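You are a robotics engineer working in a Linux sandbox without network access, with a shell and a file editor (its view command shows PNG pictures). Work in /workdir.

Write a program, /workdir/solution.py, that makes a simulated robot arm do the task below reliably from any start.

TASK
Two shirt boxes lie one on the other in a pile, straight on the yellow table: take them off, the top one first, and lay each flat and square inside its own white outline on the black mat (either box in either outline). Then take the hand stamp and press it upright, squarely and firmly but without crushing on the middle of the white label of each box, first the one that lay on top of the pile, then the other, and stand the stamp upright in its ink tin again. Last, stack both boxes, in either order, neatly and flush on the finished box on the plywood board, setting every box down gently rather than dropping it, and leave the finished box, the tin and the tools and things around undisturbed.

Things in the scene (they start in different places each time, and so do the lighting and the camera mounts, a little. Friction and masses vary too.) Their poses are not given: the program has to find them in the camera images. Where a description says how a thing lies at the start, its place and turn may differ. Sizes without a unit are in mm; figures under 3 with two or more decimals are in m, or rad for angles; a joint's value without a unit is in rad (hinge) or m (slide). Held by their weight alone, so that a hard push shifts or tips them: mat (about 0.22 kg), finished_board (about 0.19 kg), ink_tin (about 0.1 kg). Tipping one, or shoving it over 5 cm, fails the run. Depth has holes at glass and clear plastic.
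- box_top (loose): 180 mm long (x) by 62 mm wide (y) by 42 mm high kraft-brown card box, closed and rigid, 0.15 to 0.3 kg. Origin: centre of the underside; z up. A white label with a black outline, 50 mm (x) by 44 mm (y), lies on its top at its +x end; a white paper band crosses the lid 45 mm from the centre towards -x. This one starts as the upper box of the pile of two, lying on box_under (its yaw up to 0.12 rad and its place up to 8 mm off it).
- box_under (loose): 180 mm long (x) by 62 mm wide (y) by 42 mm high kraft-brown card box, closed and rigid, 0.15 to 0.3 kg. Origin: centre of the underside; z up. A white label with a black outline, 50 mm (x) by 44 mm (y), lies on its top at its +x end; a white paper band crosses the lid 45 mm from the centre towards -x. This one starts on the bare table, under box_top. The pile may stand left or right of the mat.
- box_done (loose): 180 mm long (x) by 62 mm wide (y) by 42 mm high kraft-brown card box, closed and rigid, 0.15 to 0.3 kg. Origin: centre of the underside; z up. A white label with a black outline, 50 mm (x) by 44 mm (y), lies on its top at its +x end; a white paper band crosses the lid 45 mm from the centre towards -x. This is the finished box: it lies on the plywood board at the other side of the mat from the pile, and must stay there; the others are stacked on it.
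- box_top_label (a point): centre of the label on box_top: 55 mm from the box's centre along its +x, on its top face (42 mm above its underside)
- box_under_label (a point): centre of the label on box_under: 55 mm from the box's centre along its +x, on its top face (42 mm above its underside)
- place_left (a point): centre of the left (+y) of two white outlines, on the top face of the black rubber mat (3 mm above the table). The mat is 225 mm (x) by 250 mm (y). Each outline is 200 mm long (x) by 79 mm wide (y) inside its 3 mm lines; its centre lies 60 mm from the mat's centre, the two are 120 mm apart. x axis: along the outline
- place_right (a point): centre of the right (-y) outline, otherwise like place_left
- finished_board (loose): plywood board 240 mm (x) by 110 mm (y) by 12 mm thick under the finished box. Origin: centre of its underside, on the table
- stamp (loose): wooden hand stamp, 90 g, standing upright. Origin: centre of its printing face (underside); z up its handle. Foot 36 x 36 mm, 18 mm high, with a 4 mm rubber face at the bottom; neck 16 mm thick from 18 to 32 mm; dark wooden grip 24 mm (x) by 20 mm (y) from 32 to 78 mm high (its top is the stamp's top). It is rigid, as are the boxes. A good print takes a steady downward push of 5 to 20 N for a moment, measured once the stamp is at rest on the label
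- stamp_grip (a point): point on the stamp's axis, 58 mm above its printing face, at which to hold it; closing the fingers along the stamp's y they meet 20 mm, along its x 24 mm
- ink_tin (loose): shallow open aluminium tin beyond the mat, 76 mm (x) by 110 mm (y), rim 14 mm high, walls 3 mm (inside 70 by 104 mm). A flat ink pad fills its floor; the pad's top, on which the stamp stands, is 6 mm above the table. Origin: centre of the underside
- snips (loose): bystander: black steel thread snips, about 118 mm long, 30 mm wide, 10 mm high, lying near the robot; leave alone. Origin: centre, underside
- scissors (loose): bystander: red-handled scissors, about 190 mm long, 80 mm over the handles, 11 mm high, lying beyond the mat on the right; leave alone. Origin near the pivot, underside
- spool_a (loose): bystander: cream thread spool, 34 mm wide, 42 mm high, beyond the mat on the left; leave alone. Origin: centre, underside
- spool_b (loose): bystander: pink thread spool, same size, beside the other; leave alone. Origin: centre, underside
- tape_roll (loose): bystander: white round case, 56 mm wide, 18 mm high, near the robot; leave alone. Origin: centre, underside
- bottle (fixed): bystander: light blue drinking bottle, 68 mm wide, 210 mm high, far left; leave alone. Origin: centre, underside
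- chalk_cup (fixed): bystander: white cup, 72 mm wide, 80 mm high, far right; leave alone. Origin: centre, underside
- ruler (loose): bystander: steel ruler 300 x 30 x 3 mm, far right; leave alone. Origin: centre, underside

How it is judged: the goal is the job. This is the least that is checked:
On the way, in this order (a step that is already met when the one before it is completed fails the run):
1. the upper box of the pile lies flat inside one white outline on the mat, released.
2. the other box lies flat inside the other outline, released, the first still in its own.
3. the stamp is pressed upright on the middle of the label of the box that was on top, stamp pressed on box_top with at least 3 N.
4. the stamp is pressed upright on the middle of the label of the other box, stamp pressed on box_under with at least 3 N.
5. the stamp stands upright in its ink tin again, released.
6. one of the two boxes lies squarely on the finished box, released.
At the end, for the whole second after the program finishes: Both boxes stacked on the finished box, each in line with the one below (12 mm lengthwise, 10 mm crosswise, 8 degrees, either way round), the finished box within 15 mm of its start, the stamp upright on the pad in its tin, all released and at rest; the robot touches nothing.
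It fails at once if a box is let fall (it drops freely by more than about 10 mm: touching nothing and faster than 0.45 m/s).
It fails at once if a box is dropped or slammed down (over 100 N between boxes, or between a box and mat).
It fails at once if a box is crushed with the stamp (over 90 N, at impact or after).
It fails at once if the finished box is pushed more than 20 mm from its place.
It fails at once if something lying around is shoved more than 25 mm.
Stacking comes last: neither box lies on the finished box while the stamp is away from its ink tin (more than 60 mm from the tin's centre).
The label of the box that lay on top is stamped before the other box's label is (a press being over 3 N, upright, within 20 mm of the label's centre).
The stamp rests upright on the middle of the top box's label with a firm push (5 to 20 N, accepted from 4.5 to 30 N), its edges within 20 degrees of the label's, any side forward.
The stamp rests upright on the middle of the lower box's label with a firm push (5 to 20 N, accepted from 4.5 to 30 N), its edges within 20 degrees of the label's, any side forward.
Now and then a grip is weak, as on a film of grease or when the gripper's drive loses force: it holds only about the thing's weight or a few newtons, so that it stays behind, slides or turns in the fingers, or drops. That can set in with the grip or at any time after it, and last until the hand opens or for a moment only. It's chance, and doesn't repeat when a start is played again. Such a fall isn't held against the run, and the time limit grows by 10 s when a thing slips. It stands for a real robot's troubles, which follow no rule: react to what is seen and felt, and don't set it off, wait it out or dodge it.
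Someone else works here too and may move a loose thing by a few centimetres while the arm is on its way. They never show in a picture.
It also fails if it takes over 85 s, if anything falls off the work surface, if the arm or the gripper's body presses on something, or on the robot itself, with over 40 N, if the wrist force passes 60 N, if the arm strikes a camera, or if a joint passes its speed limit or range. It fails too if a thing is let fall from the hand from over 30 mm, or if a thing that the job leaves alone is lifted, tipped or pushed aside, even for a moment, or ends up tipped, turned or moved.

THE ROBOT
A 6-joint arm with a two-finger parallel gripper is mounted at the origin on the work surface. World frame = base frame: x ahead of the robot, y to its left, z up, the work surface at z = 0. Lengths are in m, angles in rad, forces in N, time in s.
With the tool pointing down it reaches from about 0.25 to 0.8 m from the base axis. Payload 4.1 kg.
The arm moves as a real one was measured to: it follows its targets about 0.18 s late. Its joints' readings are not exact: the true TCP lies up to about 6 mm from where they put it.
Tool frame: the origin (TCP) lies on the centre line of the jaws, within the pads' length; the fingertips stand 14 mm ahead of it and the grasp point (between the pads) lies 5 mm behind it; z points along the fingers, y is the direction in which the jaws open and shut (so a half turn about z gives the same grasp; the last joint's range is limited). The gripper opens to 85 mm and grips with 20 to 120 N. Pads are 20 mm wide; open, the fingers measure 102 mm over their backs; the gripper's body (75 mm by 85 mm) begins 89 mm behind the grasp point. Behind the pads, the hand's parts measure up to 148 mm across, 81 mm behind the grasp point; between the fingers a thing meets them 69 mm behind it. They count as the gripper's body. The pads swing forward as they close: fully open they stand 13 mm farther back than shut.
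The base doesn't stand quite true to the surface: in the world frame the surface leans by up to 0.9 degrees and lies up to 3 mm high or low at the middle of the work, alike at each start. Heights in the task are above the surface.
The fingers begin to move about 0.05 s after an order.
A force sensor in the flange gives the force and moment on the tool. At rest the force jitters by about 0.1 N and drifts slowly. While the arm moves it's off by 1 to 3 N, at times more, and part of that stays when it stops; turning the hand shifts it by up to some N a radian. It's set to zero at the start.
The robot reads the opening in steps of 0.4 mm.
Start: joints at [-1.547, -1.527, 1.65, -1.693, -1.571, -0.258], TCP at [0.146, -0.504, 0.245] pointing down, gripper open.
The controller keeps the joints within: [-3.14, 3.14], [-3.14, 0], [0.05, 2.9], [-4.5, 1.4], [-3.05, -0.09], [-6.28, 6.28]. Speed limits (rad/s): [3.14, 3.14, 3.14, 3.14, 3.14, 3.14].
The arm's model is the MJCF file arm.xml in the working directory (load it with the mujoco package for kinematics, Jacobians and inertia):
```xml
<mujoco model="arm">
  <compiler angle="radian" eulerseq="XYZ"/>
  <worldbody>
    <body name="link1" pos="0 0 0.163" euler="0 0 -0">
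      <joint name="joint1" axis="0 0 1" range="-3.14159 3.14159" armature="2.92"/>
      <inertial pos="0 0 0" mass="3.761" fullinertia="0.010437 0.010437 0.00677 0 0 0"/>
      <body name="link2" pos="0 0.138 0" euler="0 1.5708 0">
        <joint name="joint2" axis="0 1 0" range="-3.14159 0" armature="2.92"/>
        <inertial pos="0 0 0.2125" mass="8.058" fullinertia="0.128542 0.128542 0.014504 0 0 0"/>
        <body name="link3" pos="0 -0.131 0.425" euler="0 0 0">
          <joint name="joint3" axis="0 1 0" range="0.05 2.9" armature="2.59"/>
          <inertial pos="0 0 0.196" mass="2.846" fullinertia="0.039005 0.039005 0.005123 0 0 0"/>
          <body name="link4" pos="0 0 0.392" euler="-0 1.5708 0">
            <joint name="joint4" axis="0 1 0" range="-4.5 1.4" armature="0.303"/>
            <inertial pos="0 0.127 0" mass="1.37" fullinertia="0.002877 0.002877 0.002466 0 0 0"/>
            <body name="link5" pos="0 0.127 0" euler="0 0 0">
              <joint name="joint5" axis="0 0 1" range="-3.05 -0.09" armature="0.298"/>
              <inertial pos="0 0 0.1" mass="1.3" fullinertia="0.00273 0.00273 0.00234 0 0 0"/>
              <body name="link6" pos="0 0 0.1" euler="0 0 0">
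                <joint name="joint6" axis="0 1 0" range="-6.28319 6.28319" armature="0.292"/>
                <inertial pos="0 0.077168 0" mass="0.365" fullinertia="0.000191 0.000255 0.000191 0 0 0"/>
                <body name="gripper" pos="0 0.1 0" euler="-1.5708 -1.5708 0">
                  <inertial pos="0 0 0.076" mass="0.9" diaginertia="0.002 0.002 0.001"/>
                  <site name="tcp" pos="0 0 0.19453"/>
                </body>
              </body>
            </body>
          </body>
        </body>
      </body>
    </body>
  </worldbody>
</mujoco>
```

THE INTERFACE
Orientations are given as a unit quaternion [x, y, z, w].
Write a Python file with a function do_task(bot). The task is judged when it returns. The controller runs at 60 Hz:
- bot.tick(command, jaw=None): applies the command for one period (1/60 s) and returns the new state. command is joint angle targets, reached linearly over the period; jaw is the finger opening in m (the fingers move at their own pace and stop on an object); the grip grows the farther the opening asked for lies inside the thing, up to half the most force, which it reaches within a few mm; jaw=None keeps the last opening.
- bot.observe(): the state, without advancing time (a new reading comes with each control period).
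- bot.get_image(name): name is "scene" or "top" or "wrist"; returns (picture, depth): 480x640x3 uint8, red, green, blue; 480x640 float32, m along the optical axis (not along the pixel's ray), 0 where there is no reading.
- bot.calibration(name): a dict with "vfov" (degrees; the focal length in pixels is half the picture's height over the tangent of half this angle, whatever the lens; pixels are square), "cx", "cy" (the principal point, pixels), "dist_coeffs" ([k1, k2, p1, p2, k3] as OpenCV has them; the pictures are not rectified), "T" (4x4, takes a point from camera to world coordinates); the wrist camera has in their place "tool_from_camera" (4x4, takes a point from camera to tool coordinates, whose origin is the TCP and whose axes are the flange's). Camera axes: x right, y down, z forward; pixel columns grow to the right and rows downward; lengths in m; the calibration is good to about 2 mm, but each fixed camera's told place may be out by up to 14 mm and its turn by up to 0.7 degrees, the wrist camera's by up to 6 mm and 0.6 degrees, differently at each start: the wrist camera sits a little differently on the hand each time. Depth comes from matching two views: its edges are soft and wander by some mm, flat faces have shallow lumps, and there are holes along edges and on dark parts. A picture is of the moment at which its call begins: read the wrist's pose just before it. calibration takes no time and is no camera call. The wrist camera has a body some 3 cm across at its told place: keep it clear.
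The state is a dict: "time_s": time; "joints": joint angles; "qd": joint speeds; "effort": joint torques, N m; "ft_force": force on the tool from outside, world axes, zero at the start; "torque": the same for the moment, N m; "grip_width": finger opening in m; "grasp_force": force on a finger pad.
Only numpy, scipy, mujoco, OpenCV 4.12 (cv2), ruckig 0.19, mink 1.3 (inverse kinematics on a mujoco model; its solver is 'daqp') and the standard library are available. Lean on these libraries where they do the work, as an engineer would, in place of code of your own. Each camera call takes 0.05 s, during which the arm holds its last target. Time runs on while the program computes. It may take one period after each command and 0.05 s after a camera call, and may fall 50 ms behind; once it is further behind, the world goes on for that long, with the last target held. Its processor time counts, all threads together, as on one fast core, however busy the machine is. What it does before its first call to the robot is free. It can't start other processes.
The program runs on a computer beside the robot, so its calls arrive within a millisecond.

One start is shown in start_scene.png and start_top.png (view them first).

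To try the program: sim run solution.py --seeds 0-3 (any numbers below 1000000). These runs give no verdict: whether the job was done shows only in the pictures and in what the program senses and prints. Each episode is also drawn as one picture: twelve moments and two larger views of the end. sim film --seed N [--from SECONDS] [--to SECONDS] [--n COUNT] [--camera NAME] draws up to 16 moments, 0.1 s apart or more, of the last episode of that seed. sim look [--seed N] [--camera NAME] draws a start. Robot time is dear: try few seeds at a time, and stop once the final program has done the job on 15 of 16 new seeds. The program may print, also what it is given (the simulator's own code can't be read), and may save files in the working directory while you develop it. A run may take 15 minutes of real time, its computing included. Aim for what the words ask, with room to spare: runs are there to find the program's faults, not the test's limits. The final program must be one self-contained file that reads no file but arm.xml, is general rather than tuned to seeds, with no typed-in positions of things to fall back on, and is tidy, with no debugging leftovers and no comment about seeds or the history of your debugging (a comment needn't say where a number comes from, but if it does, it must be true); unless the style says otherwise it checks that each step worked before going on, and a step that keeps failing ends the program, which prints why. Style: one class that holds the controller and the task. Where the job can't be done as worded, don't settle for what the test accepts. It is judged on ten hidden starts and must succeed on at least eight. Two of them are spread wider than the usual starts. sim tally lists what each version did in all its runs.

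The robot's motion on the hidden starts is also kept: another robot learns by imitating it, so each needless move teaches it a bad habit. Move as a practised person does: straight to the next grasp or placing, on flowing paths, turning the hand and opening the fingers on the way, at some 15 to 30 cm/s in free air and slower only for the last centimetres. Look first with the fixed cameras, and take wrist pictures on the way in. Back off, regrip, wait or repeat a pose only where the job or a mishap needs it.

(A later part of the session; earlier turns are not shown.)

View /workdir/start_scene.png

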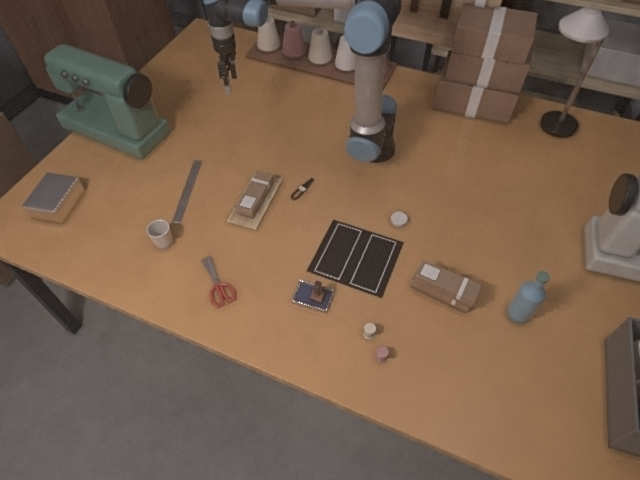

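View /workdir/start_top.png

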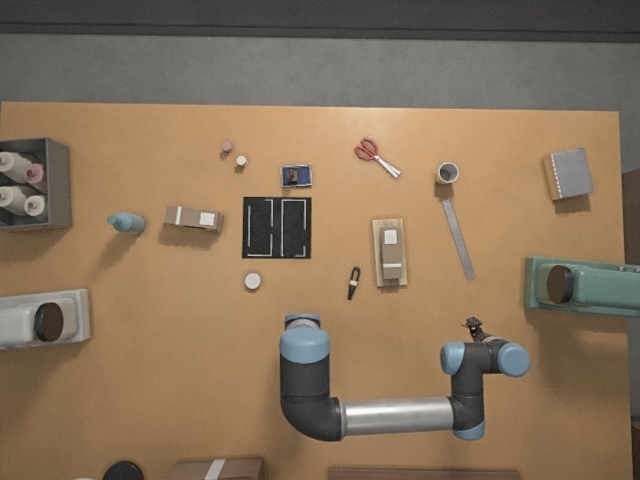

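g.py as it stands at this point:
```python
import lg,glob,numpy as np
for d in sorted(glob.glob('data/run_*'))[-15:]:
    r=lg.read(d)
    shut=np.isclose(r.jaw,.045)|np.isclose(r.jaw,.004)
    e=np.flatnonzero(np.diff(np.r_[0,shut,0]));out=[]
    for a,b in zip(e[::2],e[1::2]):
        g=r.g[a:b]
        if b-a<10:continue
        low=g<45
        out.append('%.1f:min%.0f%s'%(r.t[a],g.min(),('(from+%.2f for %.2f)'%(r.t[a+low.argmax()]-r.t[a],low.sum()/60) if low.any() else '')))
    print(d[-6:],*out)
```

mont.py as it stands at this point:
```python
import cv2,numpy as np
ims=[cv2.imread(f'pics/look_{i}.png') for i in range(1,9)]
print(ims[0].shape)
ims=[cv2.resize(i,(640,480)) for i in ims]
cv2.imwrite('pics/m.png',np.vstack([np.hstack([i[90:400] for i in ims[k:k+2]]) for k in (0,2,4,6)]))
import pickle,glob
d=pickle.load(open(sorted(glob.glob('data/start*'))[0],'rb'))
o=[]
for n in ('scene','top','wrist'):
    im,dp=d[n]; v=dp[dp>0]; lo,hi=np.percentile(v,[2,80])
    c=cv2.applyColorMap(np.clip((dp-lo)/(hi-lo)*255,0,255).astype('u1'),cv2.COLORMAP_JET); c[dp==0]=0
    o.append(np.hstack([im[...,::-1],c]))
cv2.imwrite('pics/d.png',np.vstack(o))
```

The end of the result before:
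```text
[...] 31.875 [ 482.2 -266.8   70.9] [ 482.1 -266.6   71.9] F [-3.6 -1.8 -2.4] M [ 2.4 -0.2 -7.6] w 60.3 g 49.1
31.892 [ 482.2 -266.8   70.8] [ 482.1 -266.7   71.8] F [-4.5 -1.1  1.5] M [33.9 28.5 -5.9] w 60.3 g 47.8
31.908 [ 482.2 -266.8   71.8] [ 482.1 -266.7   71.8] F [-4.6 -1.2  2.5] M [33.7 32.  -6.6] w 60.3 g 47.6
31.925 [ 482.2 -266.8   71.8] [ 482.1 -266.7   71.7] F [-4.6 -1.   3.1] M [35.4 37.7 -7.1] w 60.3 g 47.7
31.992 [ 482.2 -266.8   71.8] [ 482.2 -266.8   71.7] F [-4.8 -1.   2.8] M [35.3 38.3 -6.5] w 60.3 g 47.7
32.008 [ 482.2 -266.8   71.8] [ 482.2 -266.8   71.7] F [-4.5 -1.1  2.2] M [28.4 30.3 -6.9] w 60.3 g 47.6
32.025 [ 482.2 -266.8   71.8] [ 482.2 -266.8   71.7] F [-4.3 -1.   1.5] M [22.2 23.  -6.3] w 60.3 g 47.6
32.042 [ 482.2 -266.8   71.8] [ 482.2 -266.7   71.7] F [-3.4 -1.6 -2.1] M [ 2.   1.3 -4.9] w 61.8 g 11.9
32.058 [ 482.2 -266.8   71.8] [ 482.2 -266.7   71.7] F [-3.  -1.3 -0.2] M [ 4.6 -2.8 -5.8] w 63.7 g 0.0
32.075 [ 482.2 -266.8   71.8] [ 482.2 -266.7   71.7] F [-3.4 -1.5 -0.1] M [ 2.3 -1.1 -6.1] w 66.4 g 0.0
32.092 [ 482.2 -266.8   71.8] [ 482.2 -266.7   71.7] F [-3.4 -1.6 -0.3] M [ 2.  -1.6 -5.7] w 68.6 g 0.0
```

```bash
cd /workdir && sim run solution.py --seeds 104-107
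```

```text
seed 104: ran (42.47 s, 0.2 s of it while the program computed)
  peaks (forces smoothed over 0.04 s; joint_speed as a share of its limit): {'wrist_N': 25.87, 'joint_speed': 0.32}
  printed:
    carrying the stamp: the grip gives
    carrying the stamp: the grip gives
    carrying the upper box: the grip gives
    done: both boxes stamped and stacked
seed 105: ran (35.78 s, 0.17 s of it while the program computed)
  peaks (forces smoothed over 0.04 s; joint_speed as a share of its limit): {'wrist_N': 25.73, 'joint_speed': 0.45}; upsets: ['mat was moved 29 mm at 4.0 s']
  printed:
    done: both boxes stamped and stacked
seed 106: ran (39.56 s, 0.19 s of it while the program computed)
  peaks (forces smoothed over 0.04 s; joint_speed as a share of its limit): {'wrist_N': 19.55, 'joint_speed': 0.32}
  printed:
    carrying the lower box: the grip gives
    done: both boxes stamped and stacked
seed 107: ran (38.92 s, 0.18 s of it while the program computed)
  peaks (forces smoothed over 0.04 s; joint_speed as a share of its limit): {'wrist_N': 26.46, 'joint_speed': 0.45}
  printed:
    carrying the lower box: the grip gives
    done: both boxes stamped and stacked
seed 104 drawn, picture: /workdir/pics/film_44_104.png
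seed 105 drawn, picture: /workdir/pics/film_44_105.png
seed 106 drawn, picture: /workdir/pics/film_44_106.png
seed 107 drawn, picture: /workdir/pics/film_44_107.png
4 run
```

```bash
cd /workdir && cat > ends.py <<'EOF'
import cv2,sys,glob,numpy as np
rows=[]
for s in sys.argv[1:]:
    f=sorted(glob.glob('pics/film_*_%s.png'%s),key=lambda f:int(f.split('_')[1]))[-1];im=cv2.imread(f)
    r=np.hstack([im[675:,:600],cv2.resize(im[790:1000,700:1020],(686,450),interpolation=2),cv2.resize(im[500:650,990:1170],(540,450),interpolation=2)])
    cv2.putText(r,s,(10,50),0,1,(255,255,255),2);rows.append(cv2.resize(r,None,fx=.7,fy=.7,interpolation=3))
cv2.imwrite('pics/m.png',np.vstack(rows))
EOF
python ends.py 101 103 104 105 106 107; sim film --seed 104 --from 13 --to 29 --n 16 --camera wrist
```

View /workdir/pics/m.png

```text
picture: /workdir/pics/part_4_104.png
```

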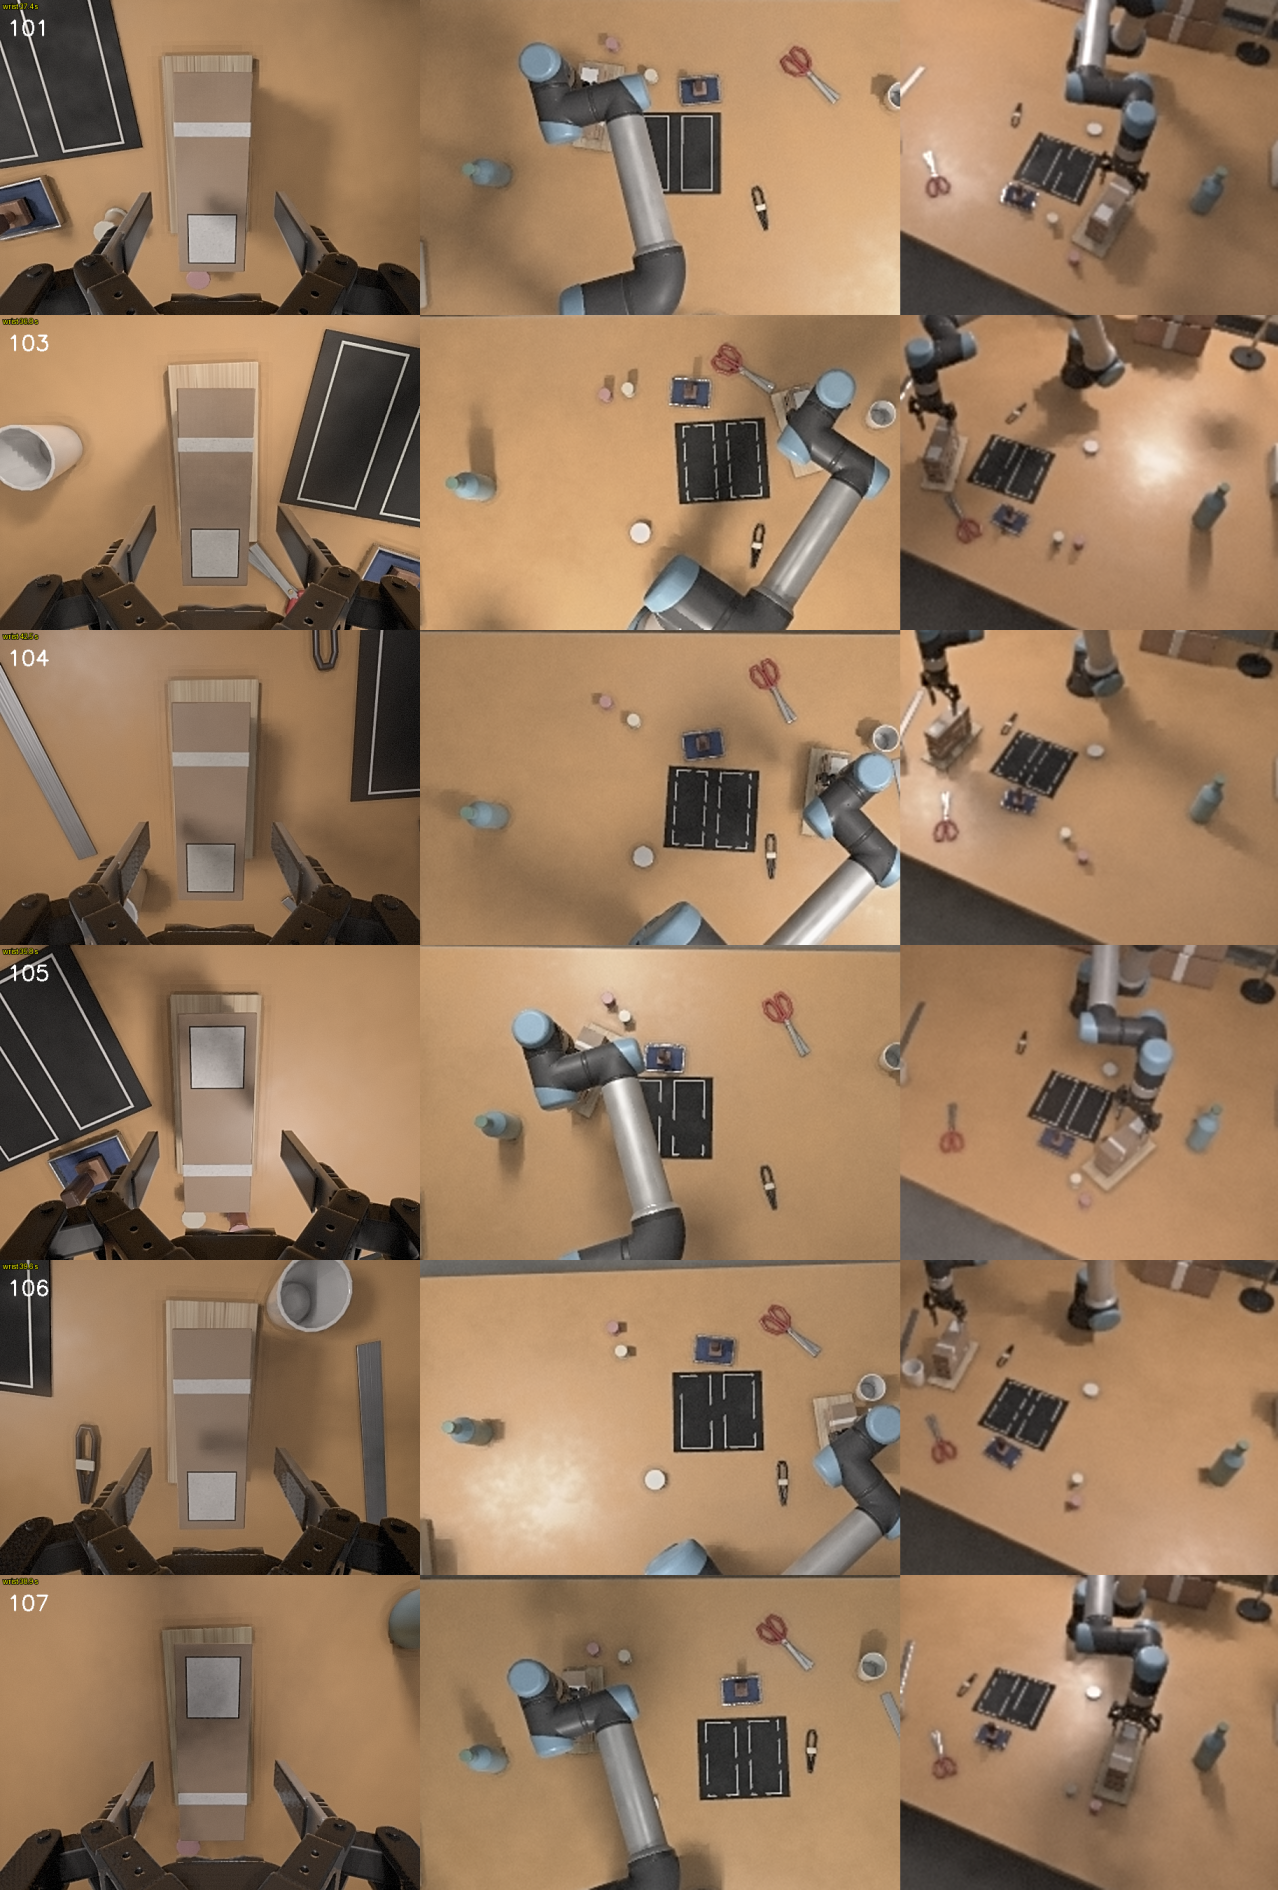

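```bash
cd /workdir && python mkdev.py insp.py && sim run dev.py --seeds 106-107; python g.py | tail -2
```

View /workdir/pics/part_4_104.png

```text
seed 106: ran (42.0 s, 0.18 s of it while the program computed)
  peaks (forces smoothed over 0.04 s; joint_speed as a share of its limit): {'wrist_N': 20.15, 'joint_speed': 0.33}
  printed:
    LOG data/run_1799221696_28125
    8.07 touch True upper box [-0.2  0.  -1. ] 0.0 w 59.6
    13.80 touch True lower box [-0.1  0.   0.6] 0.0 w 59.6
    18.60 touch True stamp [ 0.  -0.  -0.3] 0.0 w 21.9
    19.42 press True 11.2 N
    21.52 touch True stamp [ 0.1 -0.  -0.6] 0.0 w 21.9
    22.35 press True 11.1 N
    24.92 touch True stamp [-0.  -0.  -0.3] -0.0 w 21.9
    29.82 touch True upper box [-0. -0.  0.] 0.0 w 59.6
    35.88 touch True lower box [0.5 0.  0.5] -0.0 w 59.6
    37.00 DONE
    INSPECT across [[-0.5, 0.3], [0.7, -0.3]]
    INSPECT along [[-1.7], [-1.3]]
    upper box[440.6 -360.3 53.4 6.2d t0.0] lower box[440.8 -360.1 96.1 6.1d t0.0] finished box[441.9 -360.4 11.8 6.5d t0.0] mat[539.4 -26.8 1.9 -1.3d t0.0] ink tin[707.4 -25.8 2.3 -8.0d t0.0] stamp[707.1 -25.8 7.9 82.1d t0.0]
seed 107: ran (42.01 s, 0.17 s of it while the program computed)
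  peaks (forces smoothed over 0.04 s; joint_speed as a share of its limit): {'wrist_N': 26.28, 'joint_speed': 0.44}
  printed:
    LOG data/run_1799221696_28126
    6.06 touch True upper box [-0.7  0.  -0.2] 0.0 w 59.6
    11.99 touch True lower box [ 0.6  0.1 -0.3] 0.0 w 59.6
    16.98 touch True stamp [ 0.  -0.1 -0.4] 0.0 w 21.9
    17.61 press True 11.5 N
    19.69 touch True stamp [-0.  -0.  -0.6] -0.0 w 21.9
    20.52 press True 11.1 N
    23.18 touch True stamp [-0.  -0.  -0.4] 0.0 w 21.9
    28.52 touch True upper box [0. 0. 0.] 0.0 w 59.6
    35.42 touch True lower box [ 0.6 -0.   0.2] -0.0 w 59.6
    36.54 DONE
    INSPECT across [[0.5, 0.1], [0.1, -0.3]]
    INSPECT along [[-0.3], [-0.2]]
    upper box[565.6 322.5 57.5 1.6d t0.0] lower box[565.0 322.3 99.7 1.6d t0.0] finished box[565.7 322.7 15.5 1.7d t0.0] mat[430.8 -116.6 2.2 1.5d t0.0] ink tin[623.2 -114.0 0.4 3.0d t0.0] stamp[621.6 -112.8 6.6 -88.0d t0.0]
seed 106 drawn, picture: /workdir/pics/film_46_106.png
seed 107 drawn, picture: /workdir/pics/film_46_107.png
2 run
_28125 4.8:min64 11.1:min63 16.1:min59 27.1:min63 32.8:min63
_28126 2.9:min64 9.1:min64 14.4:min59 25.4:min62 31.9:min62
```

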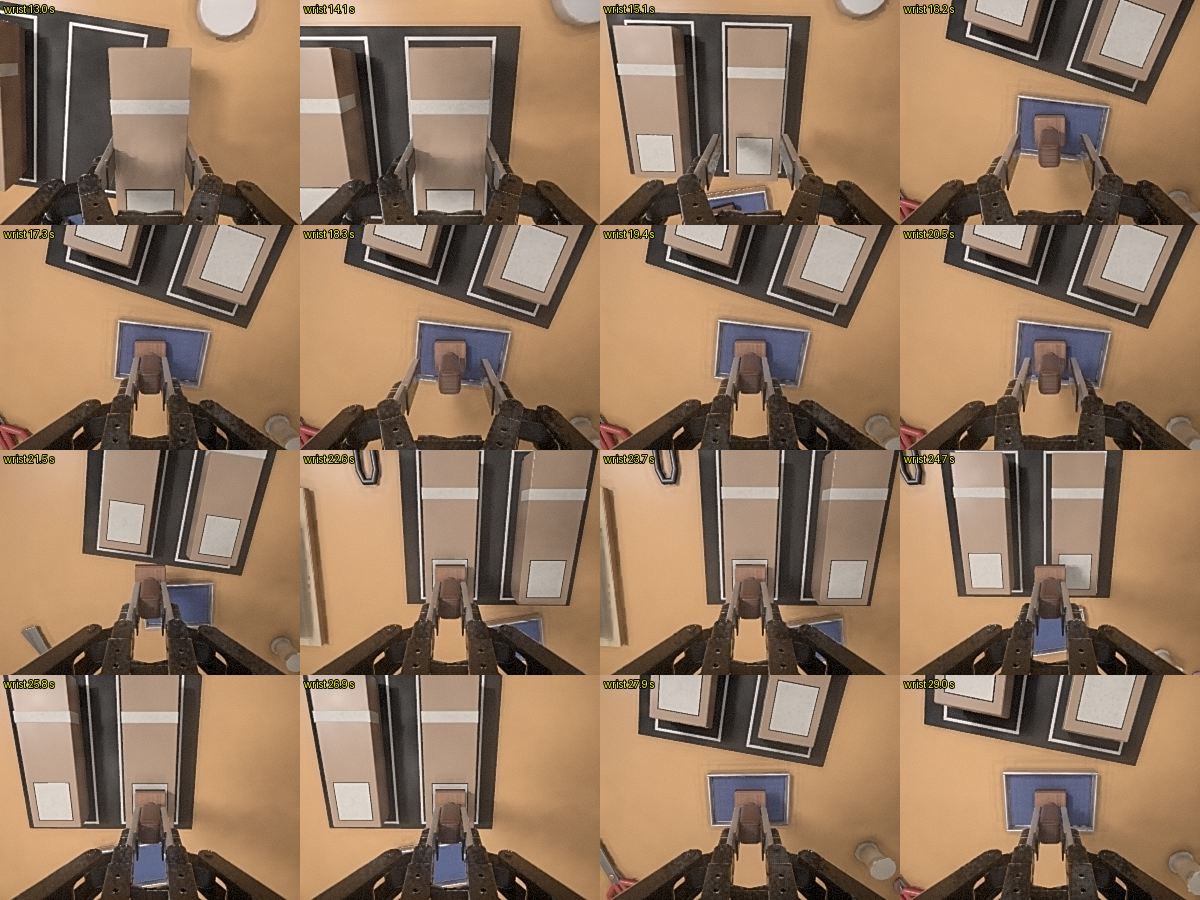

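```bash
cd /workdir && sim run solution.py --seeds 108-111
```

```text
seed 108: ran (37.67 s, 0.17 s of it while the program computed)
  peaks (forces smoothed over 0.04 s; joint_speed as a share of its limit): {'wrist_N': 26.37, 'joint_speed': 0.32}; upsets: ['mat was moved 27 mm at 3.5 s']
  printed:
    carrying the lower box: the grip gives
    done: both boxes stamped and stacked
seed 109: ran (42.48 s, 0.17 s of it while the program computed)
  peaks (forces smoothed over 0.04 s; joint_speed as a share of its limit): {'wrist_N': 24.77, 'joint_speed': 0.5}
  printed:
    carrying the upper box: the grip gives
    done: both boxes stamped and stacked
seed 110: ran (38.27 s, 0.17 s of it while the program computed)
  peaks (forces smoothed over 0.04 s; joint_speed as a share of its limit): {'wrist_N': 27.04, 'joint_speed': 0.27}
  printed:
    done: both boxes stamped and stacked
seed 111: ran (35.48 s, 0.16 s of it while the program computed)
  peaks (forces smoothed over 0.04 s; joint_speed as a share of its limit): {'wrist_N': 24.15, 'joint_speed': 0.51}
  printed:
    done: both boxes stamped and stacked
seed 108 drawn, picture: /workdir/pics/film_50_108.png
seed 109 drawn, picture: /workdir/pics/film_50_109.png
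seed 110 drawn, picture: /workdir/pics/film_50_110.png
seed 111 drawn, picture: /workdir/pics/film_50_111.png
4 run
```

```bash
cd /workdir && sim run solution.py --seeds 112-115; python ends.py 108 109 110 111; cp pics/m.png pics/m1.png; python ends.py 112 113 114 115; md5sum solution.py; sim tally | tail -4
```

View /workdir/pics/m1.png

View /workdir/pics/m.png

```text
seed 112: ran (39.53 s, 0.17 s of it while the program computed)
  peaks (forces smoothed over 0.04 s; joint_speed as a share of its limit): {'wrist_N': 24.23, 'joint_speed': 0.37}
  printed:
    done: both boxes stamped and stacked
seed 113: ran (36.27 s, 0.17 s of it while the program computed)
  peaks (forces smoothed over 0.04 s; joint_speed as a share of its limit): {'wrist_N': 23.14, 'joint_speed': 0.45}
  printed:
    done: both boxes stamped and stacked
seed 114: ran (36.88 s, 0.17 s of it while the program computed)
  peaks (forces smoothed over 0.04 s; joint_speed as a share of its limit): {'wrist_N': 25.64, 'joint_speed': 0.27}
  printed:
    done: both boxes stamped and stacked
seed 115: ran (36.63 s, 0.15 s of it while the program computed)
  peaks (forces smoothed over 0.04 s; joint_speed as a share of its limit): {'wrist_N': 26.15, 'joint_speed': 0.27}
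  printed:
    carrying the upper box: the grip gives
    done: both boxes stamped and stacked
seed 112 drawn, picture: /workdir/pics/film_54_112.png
seed 113 drawn, picture: /workdir/pics/film_54_113.png
seed 114 drawn, picture: /workdir/pics/film_54_114.png
seed 115 drawn, picture: /workdir/pics/film_54_115.png
4 run
920e565b4fd58ab0309cc5138d3a96cf  solution.py
version 12, dev.py: 2 runs, on seeds 9-10; peak wrist force 23 N, highest fall 42 mm, largest shift of a thing to be left alone 0 mm
version 13, dev.py: 2 runs, on seeds 9-10; peak wrist force 25 N, highest fall 44 mm, largest shift of a thing to be left alone 0 mm
version 14, solution.py as it stands: 16 runs, on seeds 100-115; peak wrist force 29 N, highest fall 0 mm, largest shift of a thing to be left alone 0 mm
version 15, dev.py: 2 runs, on seeds 106-107; peak wrist force 26 N, highest fall 0 mm, largest shift of a thing to be left alone 0 mm
```

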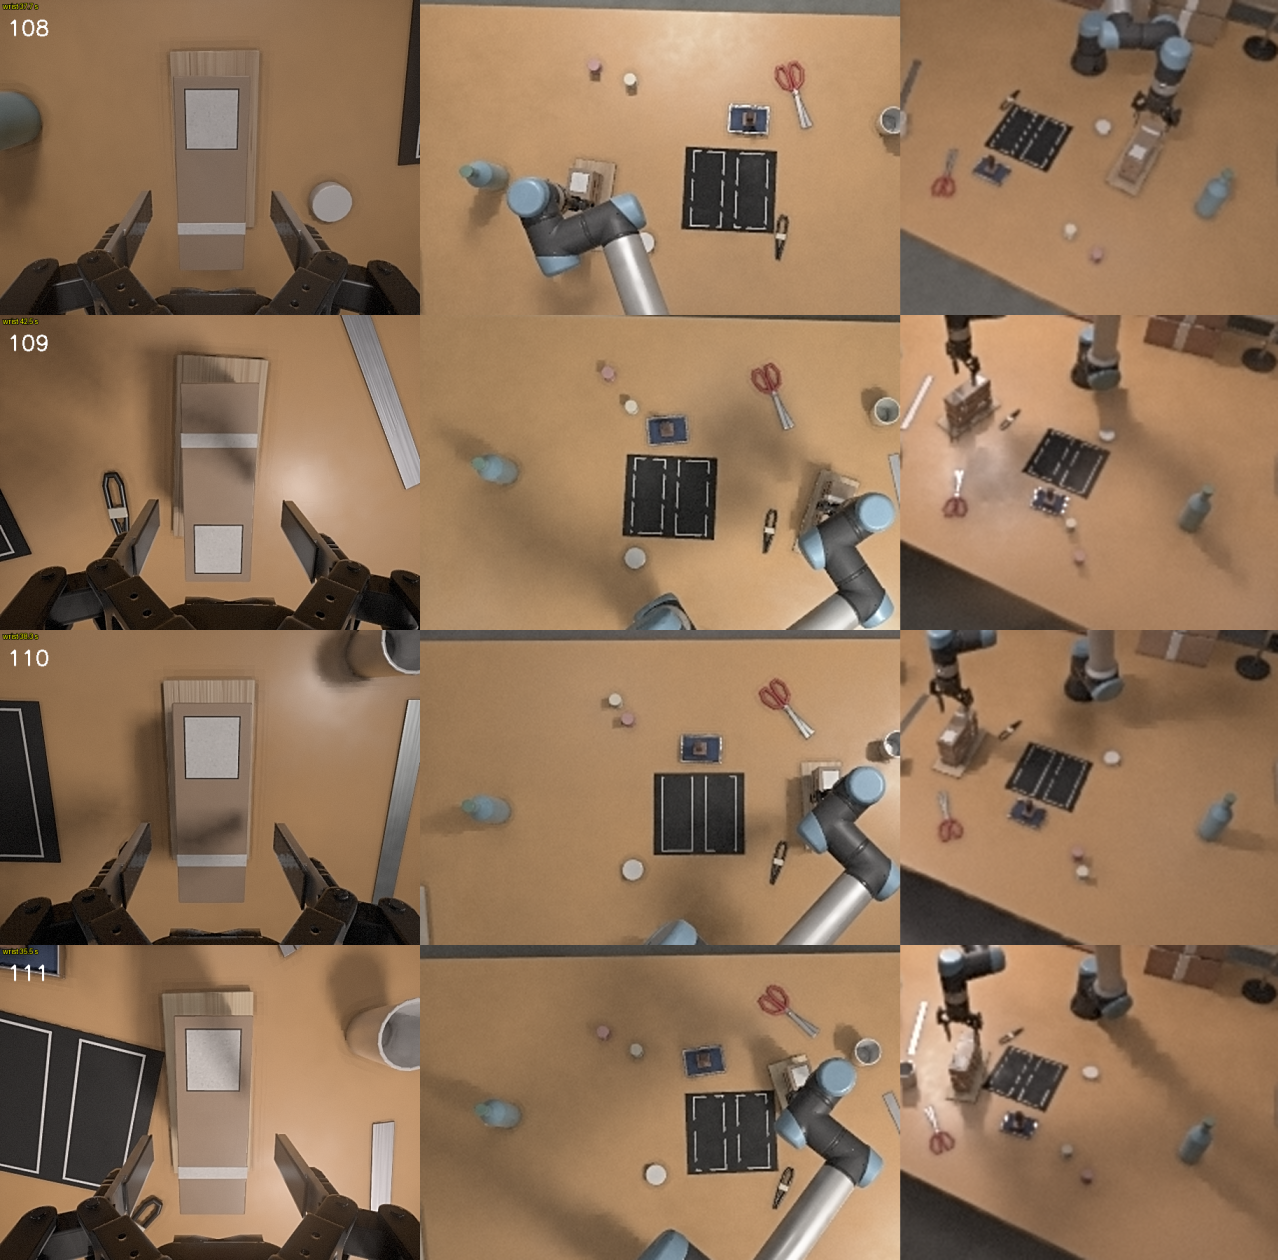

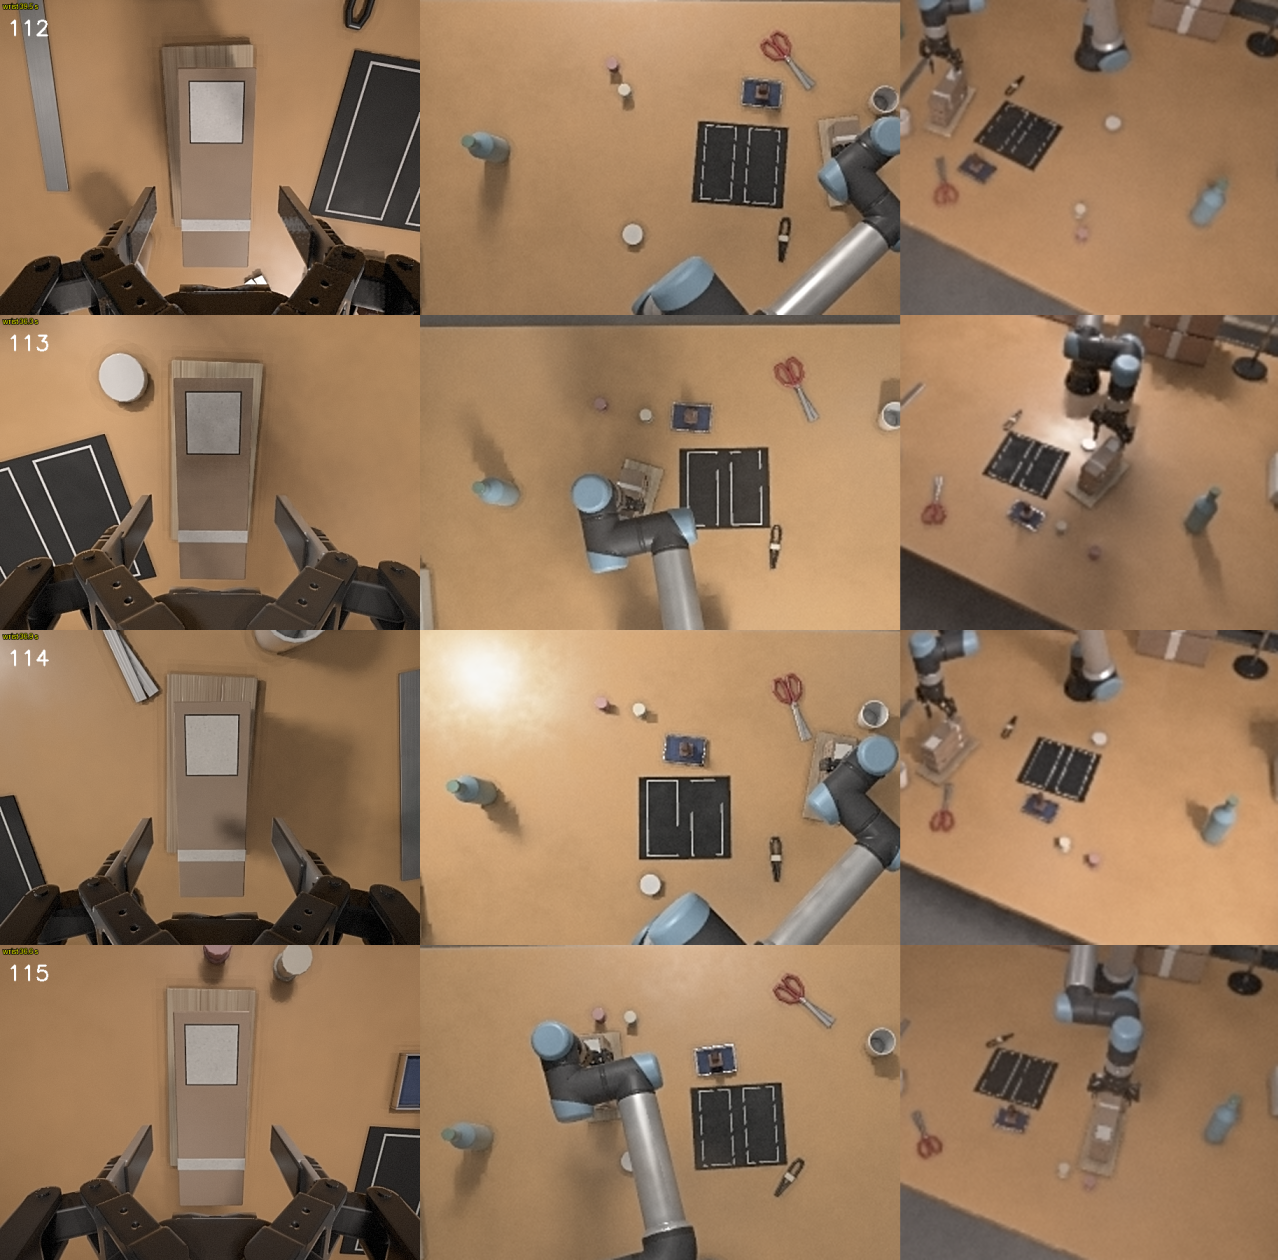

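```bash
cd /workdir && for s in 100 101 103 105 108 109 110 111 112 113 114 115; do sim film --seed $s --from 15.5 --to 26 --n 16 --camera wrist; done > films.txt; python - <<'EOF'
import cv2,numpy as np
rows=[]
for l in open('films.txt'):
    f=l.split()[-1];im=cv2.imread(f)
    r=np.hstack([im[225*(k//4)+60:225*(k//4)+175,300*(k%4)+100:300*(k%4)+200] for k in range(16)])
    cv2.putText(r,f[-7:-4],(2,14),0,.5,(0,255,255),2);rows.append(r)
cv2.imwrite('pics/m.png',np.vstack(rows))
EOF
```

View /workdir/pics/m.png

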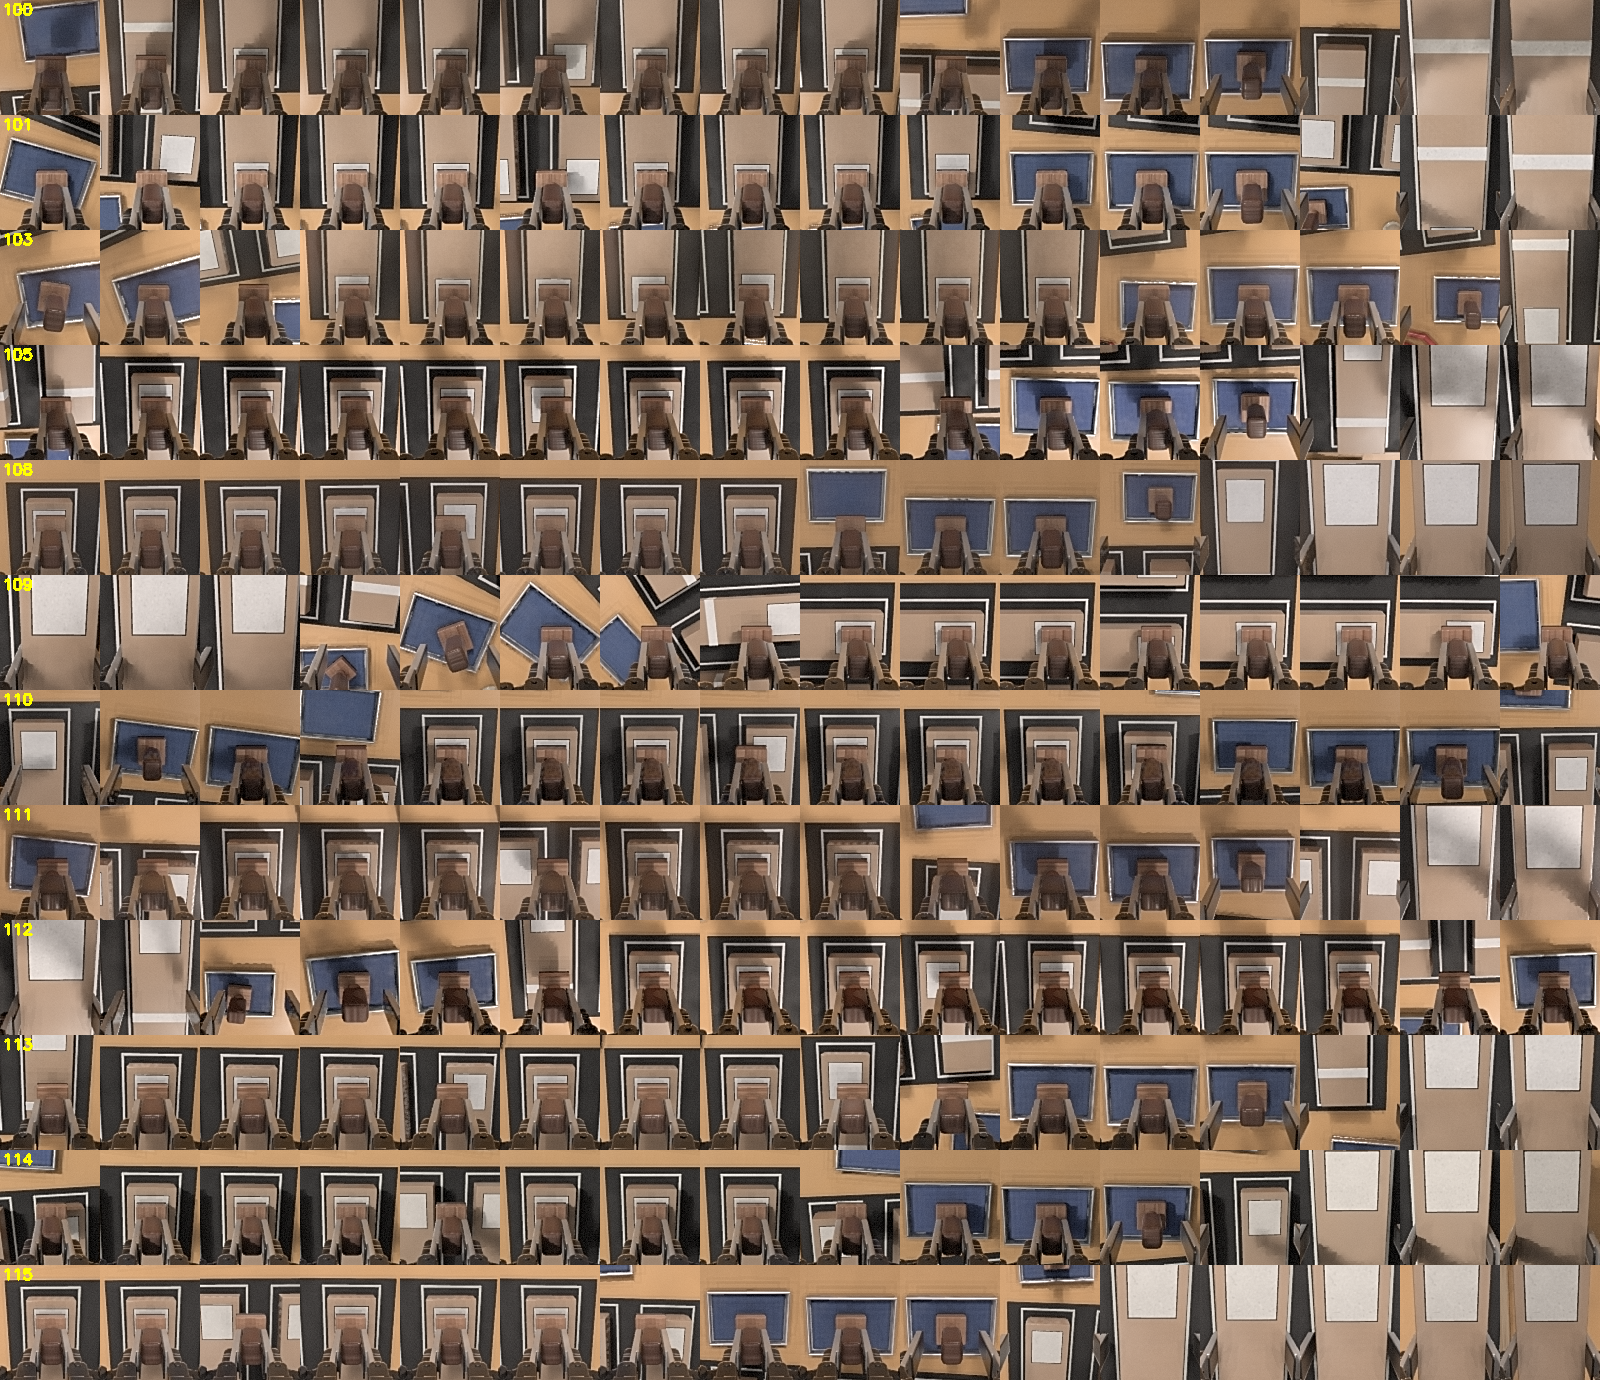

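```bash
cd /workdir && md5sum solution.py; wc -l solution.py; grep -nE "seed|debug|TODO|open\(|pickle|imwrite" solution.py; grep -n "print(" solution.py; grep -n "^class \|^def do_task" solution.py
```

```text
920e565b4fd58ab0309cc5138d3a96cf  solution.py
1128 solution.py
143:def footprint(plane, half, cell, pose, size, margin=0.0):
235:                print("the stamp slides in the fingers: gripping it anew")
250:            print(f"the {thing.name} has fallen over")
257:            print(f"reaching for the {thing.name}: {outcome}")
276:            print(f"no firm grip on the {thing.name}")
307:                print(f"the {thing.name} fell out of the hand")
310:            print(f"carrying the {thing.name}: {'not set down' if outcome == 'arrived' else outcome}")
791:        like = coloured_like(kind, rgb) & (np.abs(rise) < 0.011) & footprint(plane, half, cell, plane, (0.7, 1.4))
794:            like &= ~footprint(plane, half, cell, mat, FACES["mat"], 0.004)
800:        return pose if like[footprint(plane, half, cell, pose, (length, width))].mean() > 0.5 else None
1126:        print("done: both boxes stamped and stacked")
1128:        print(f"stopped: {reason}")
152:class BoxStamper:
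1123:def do_task(bot):
```

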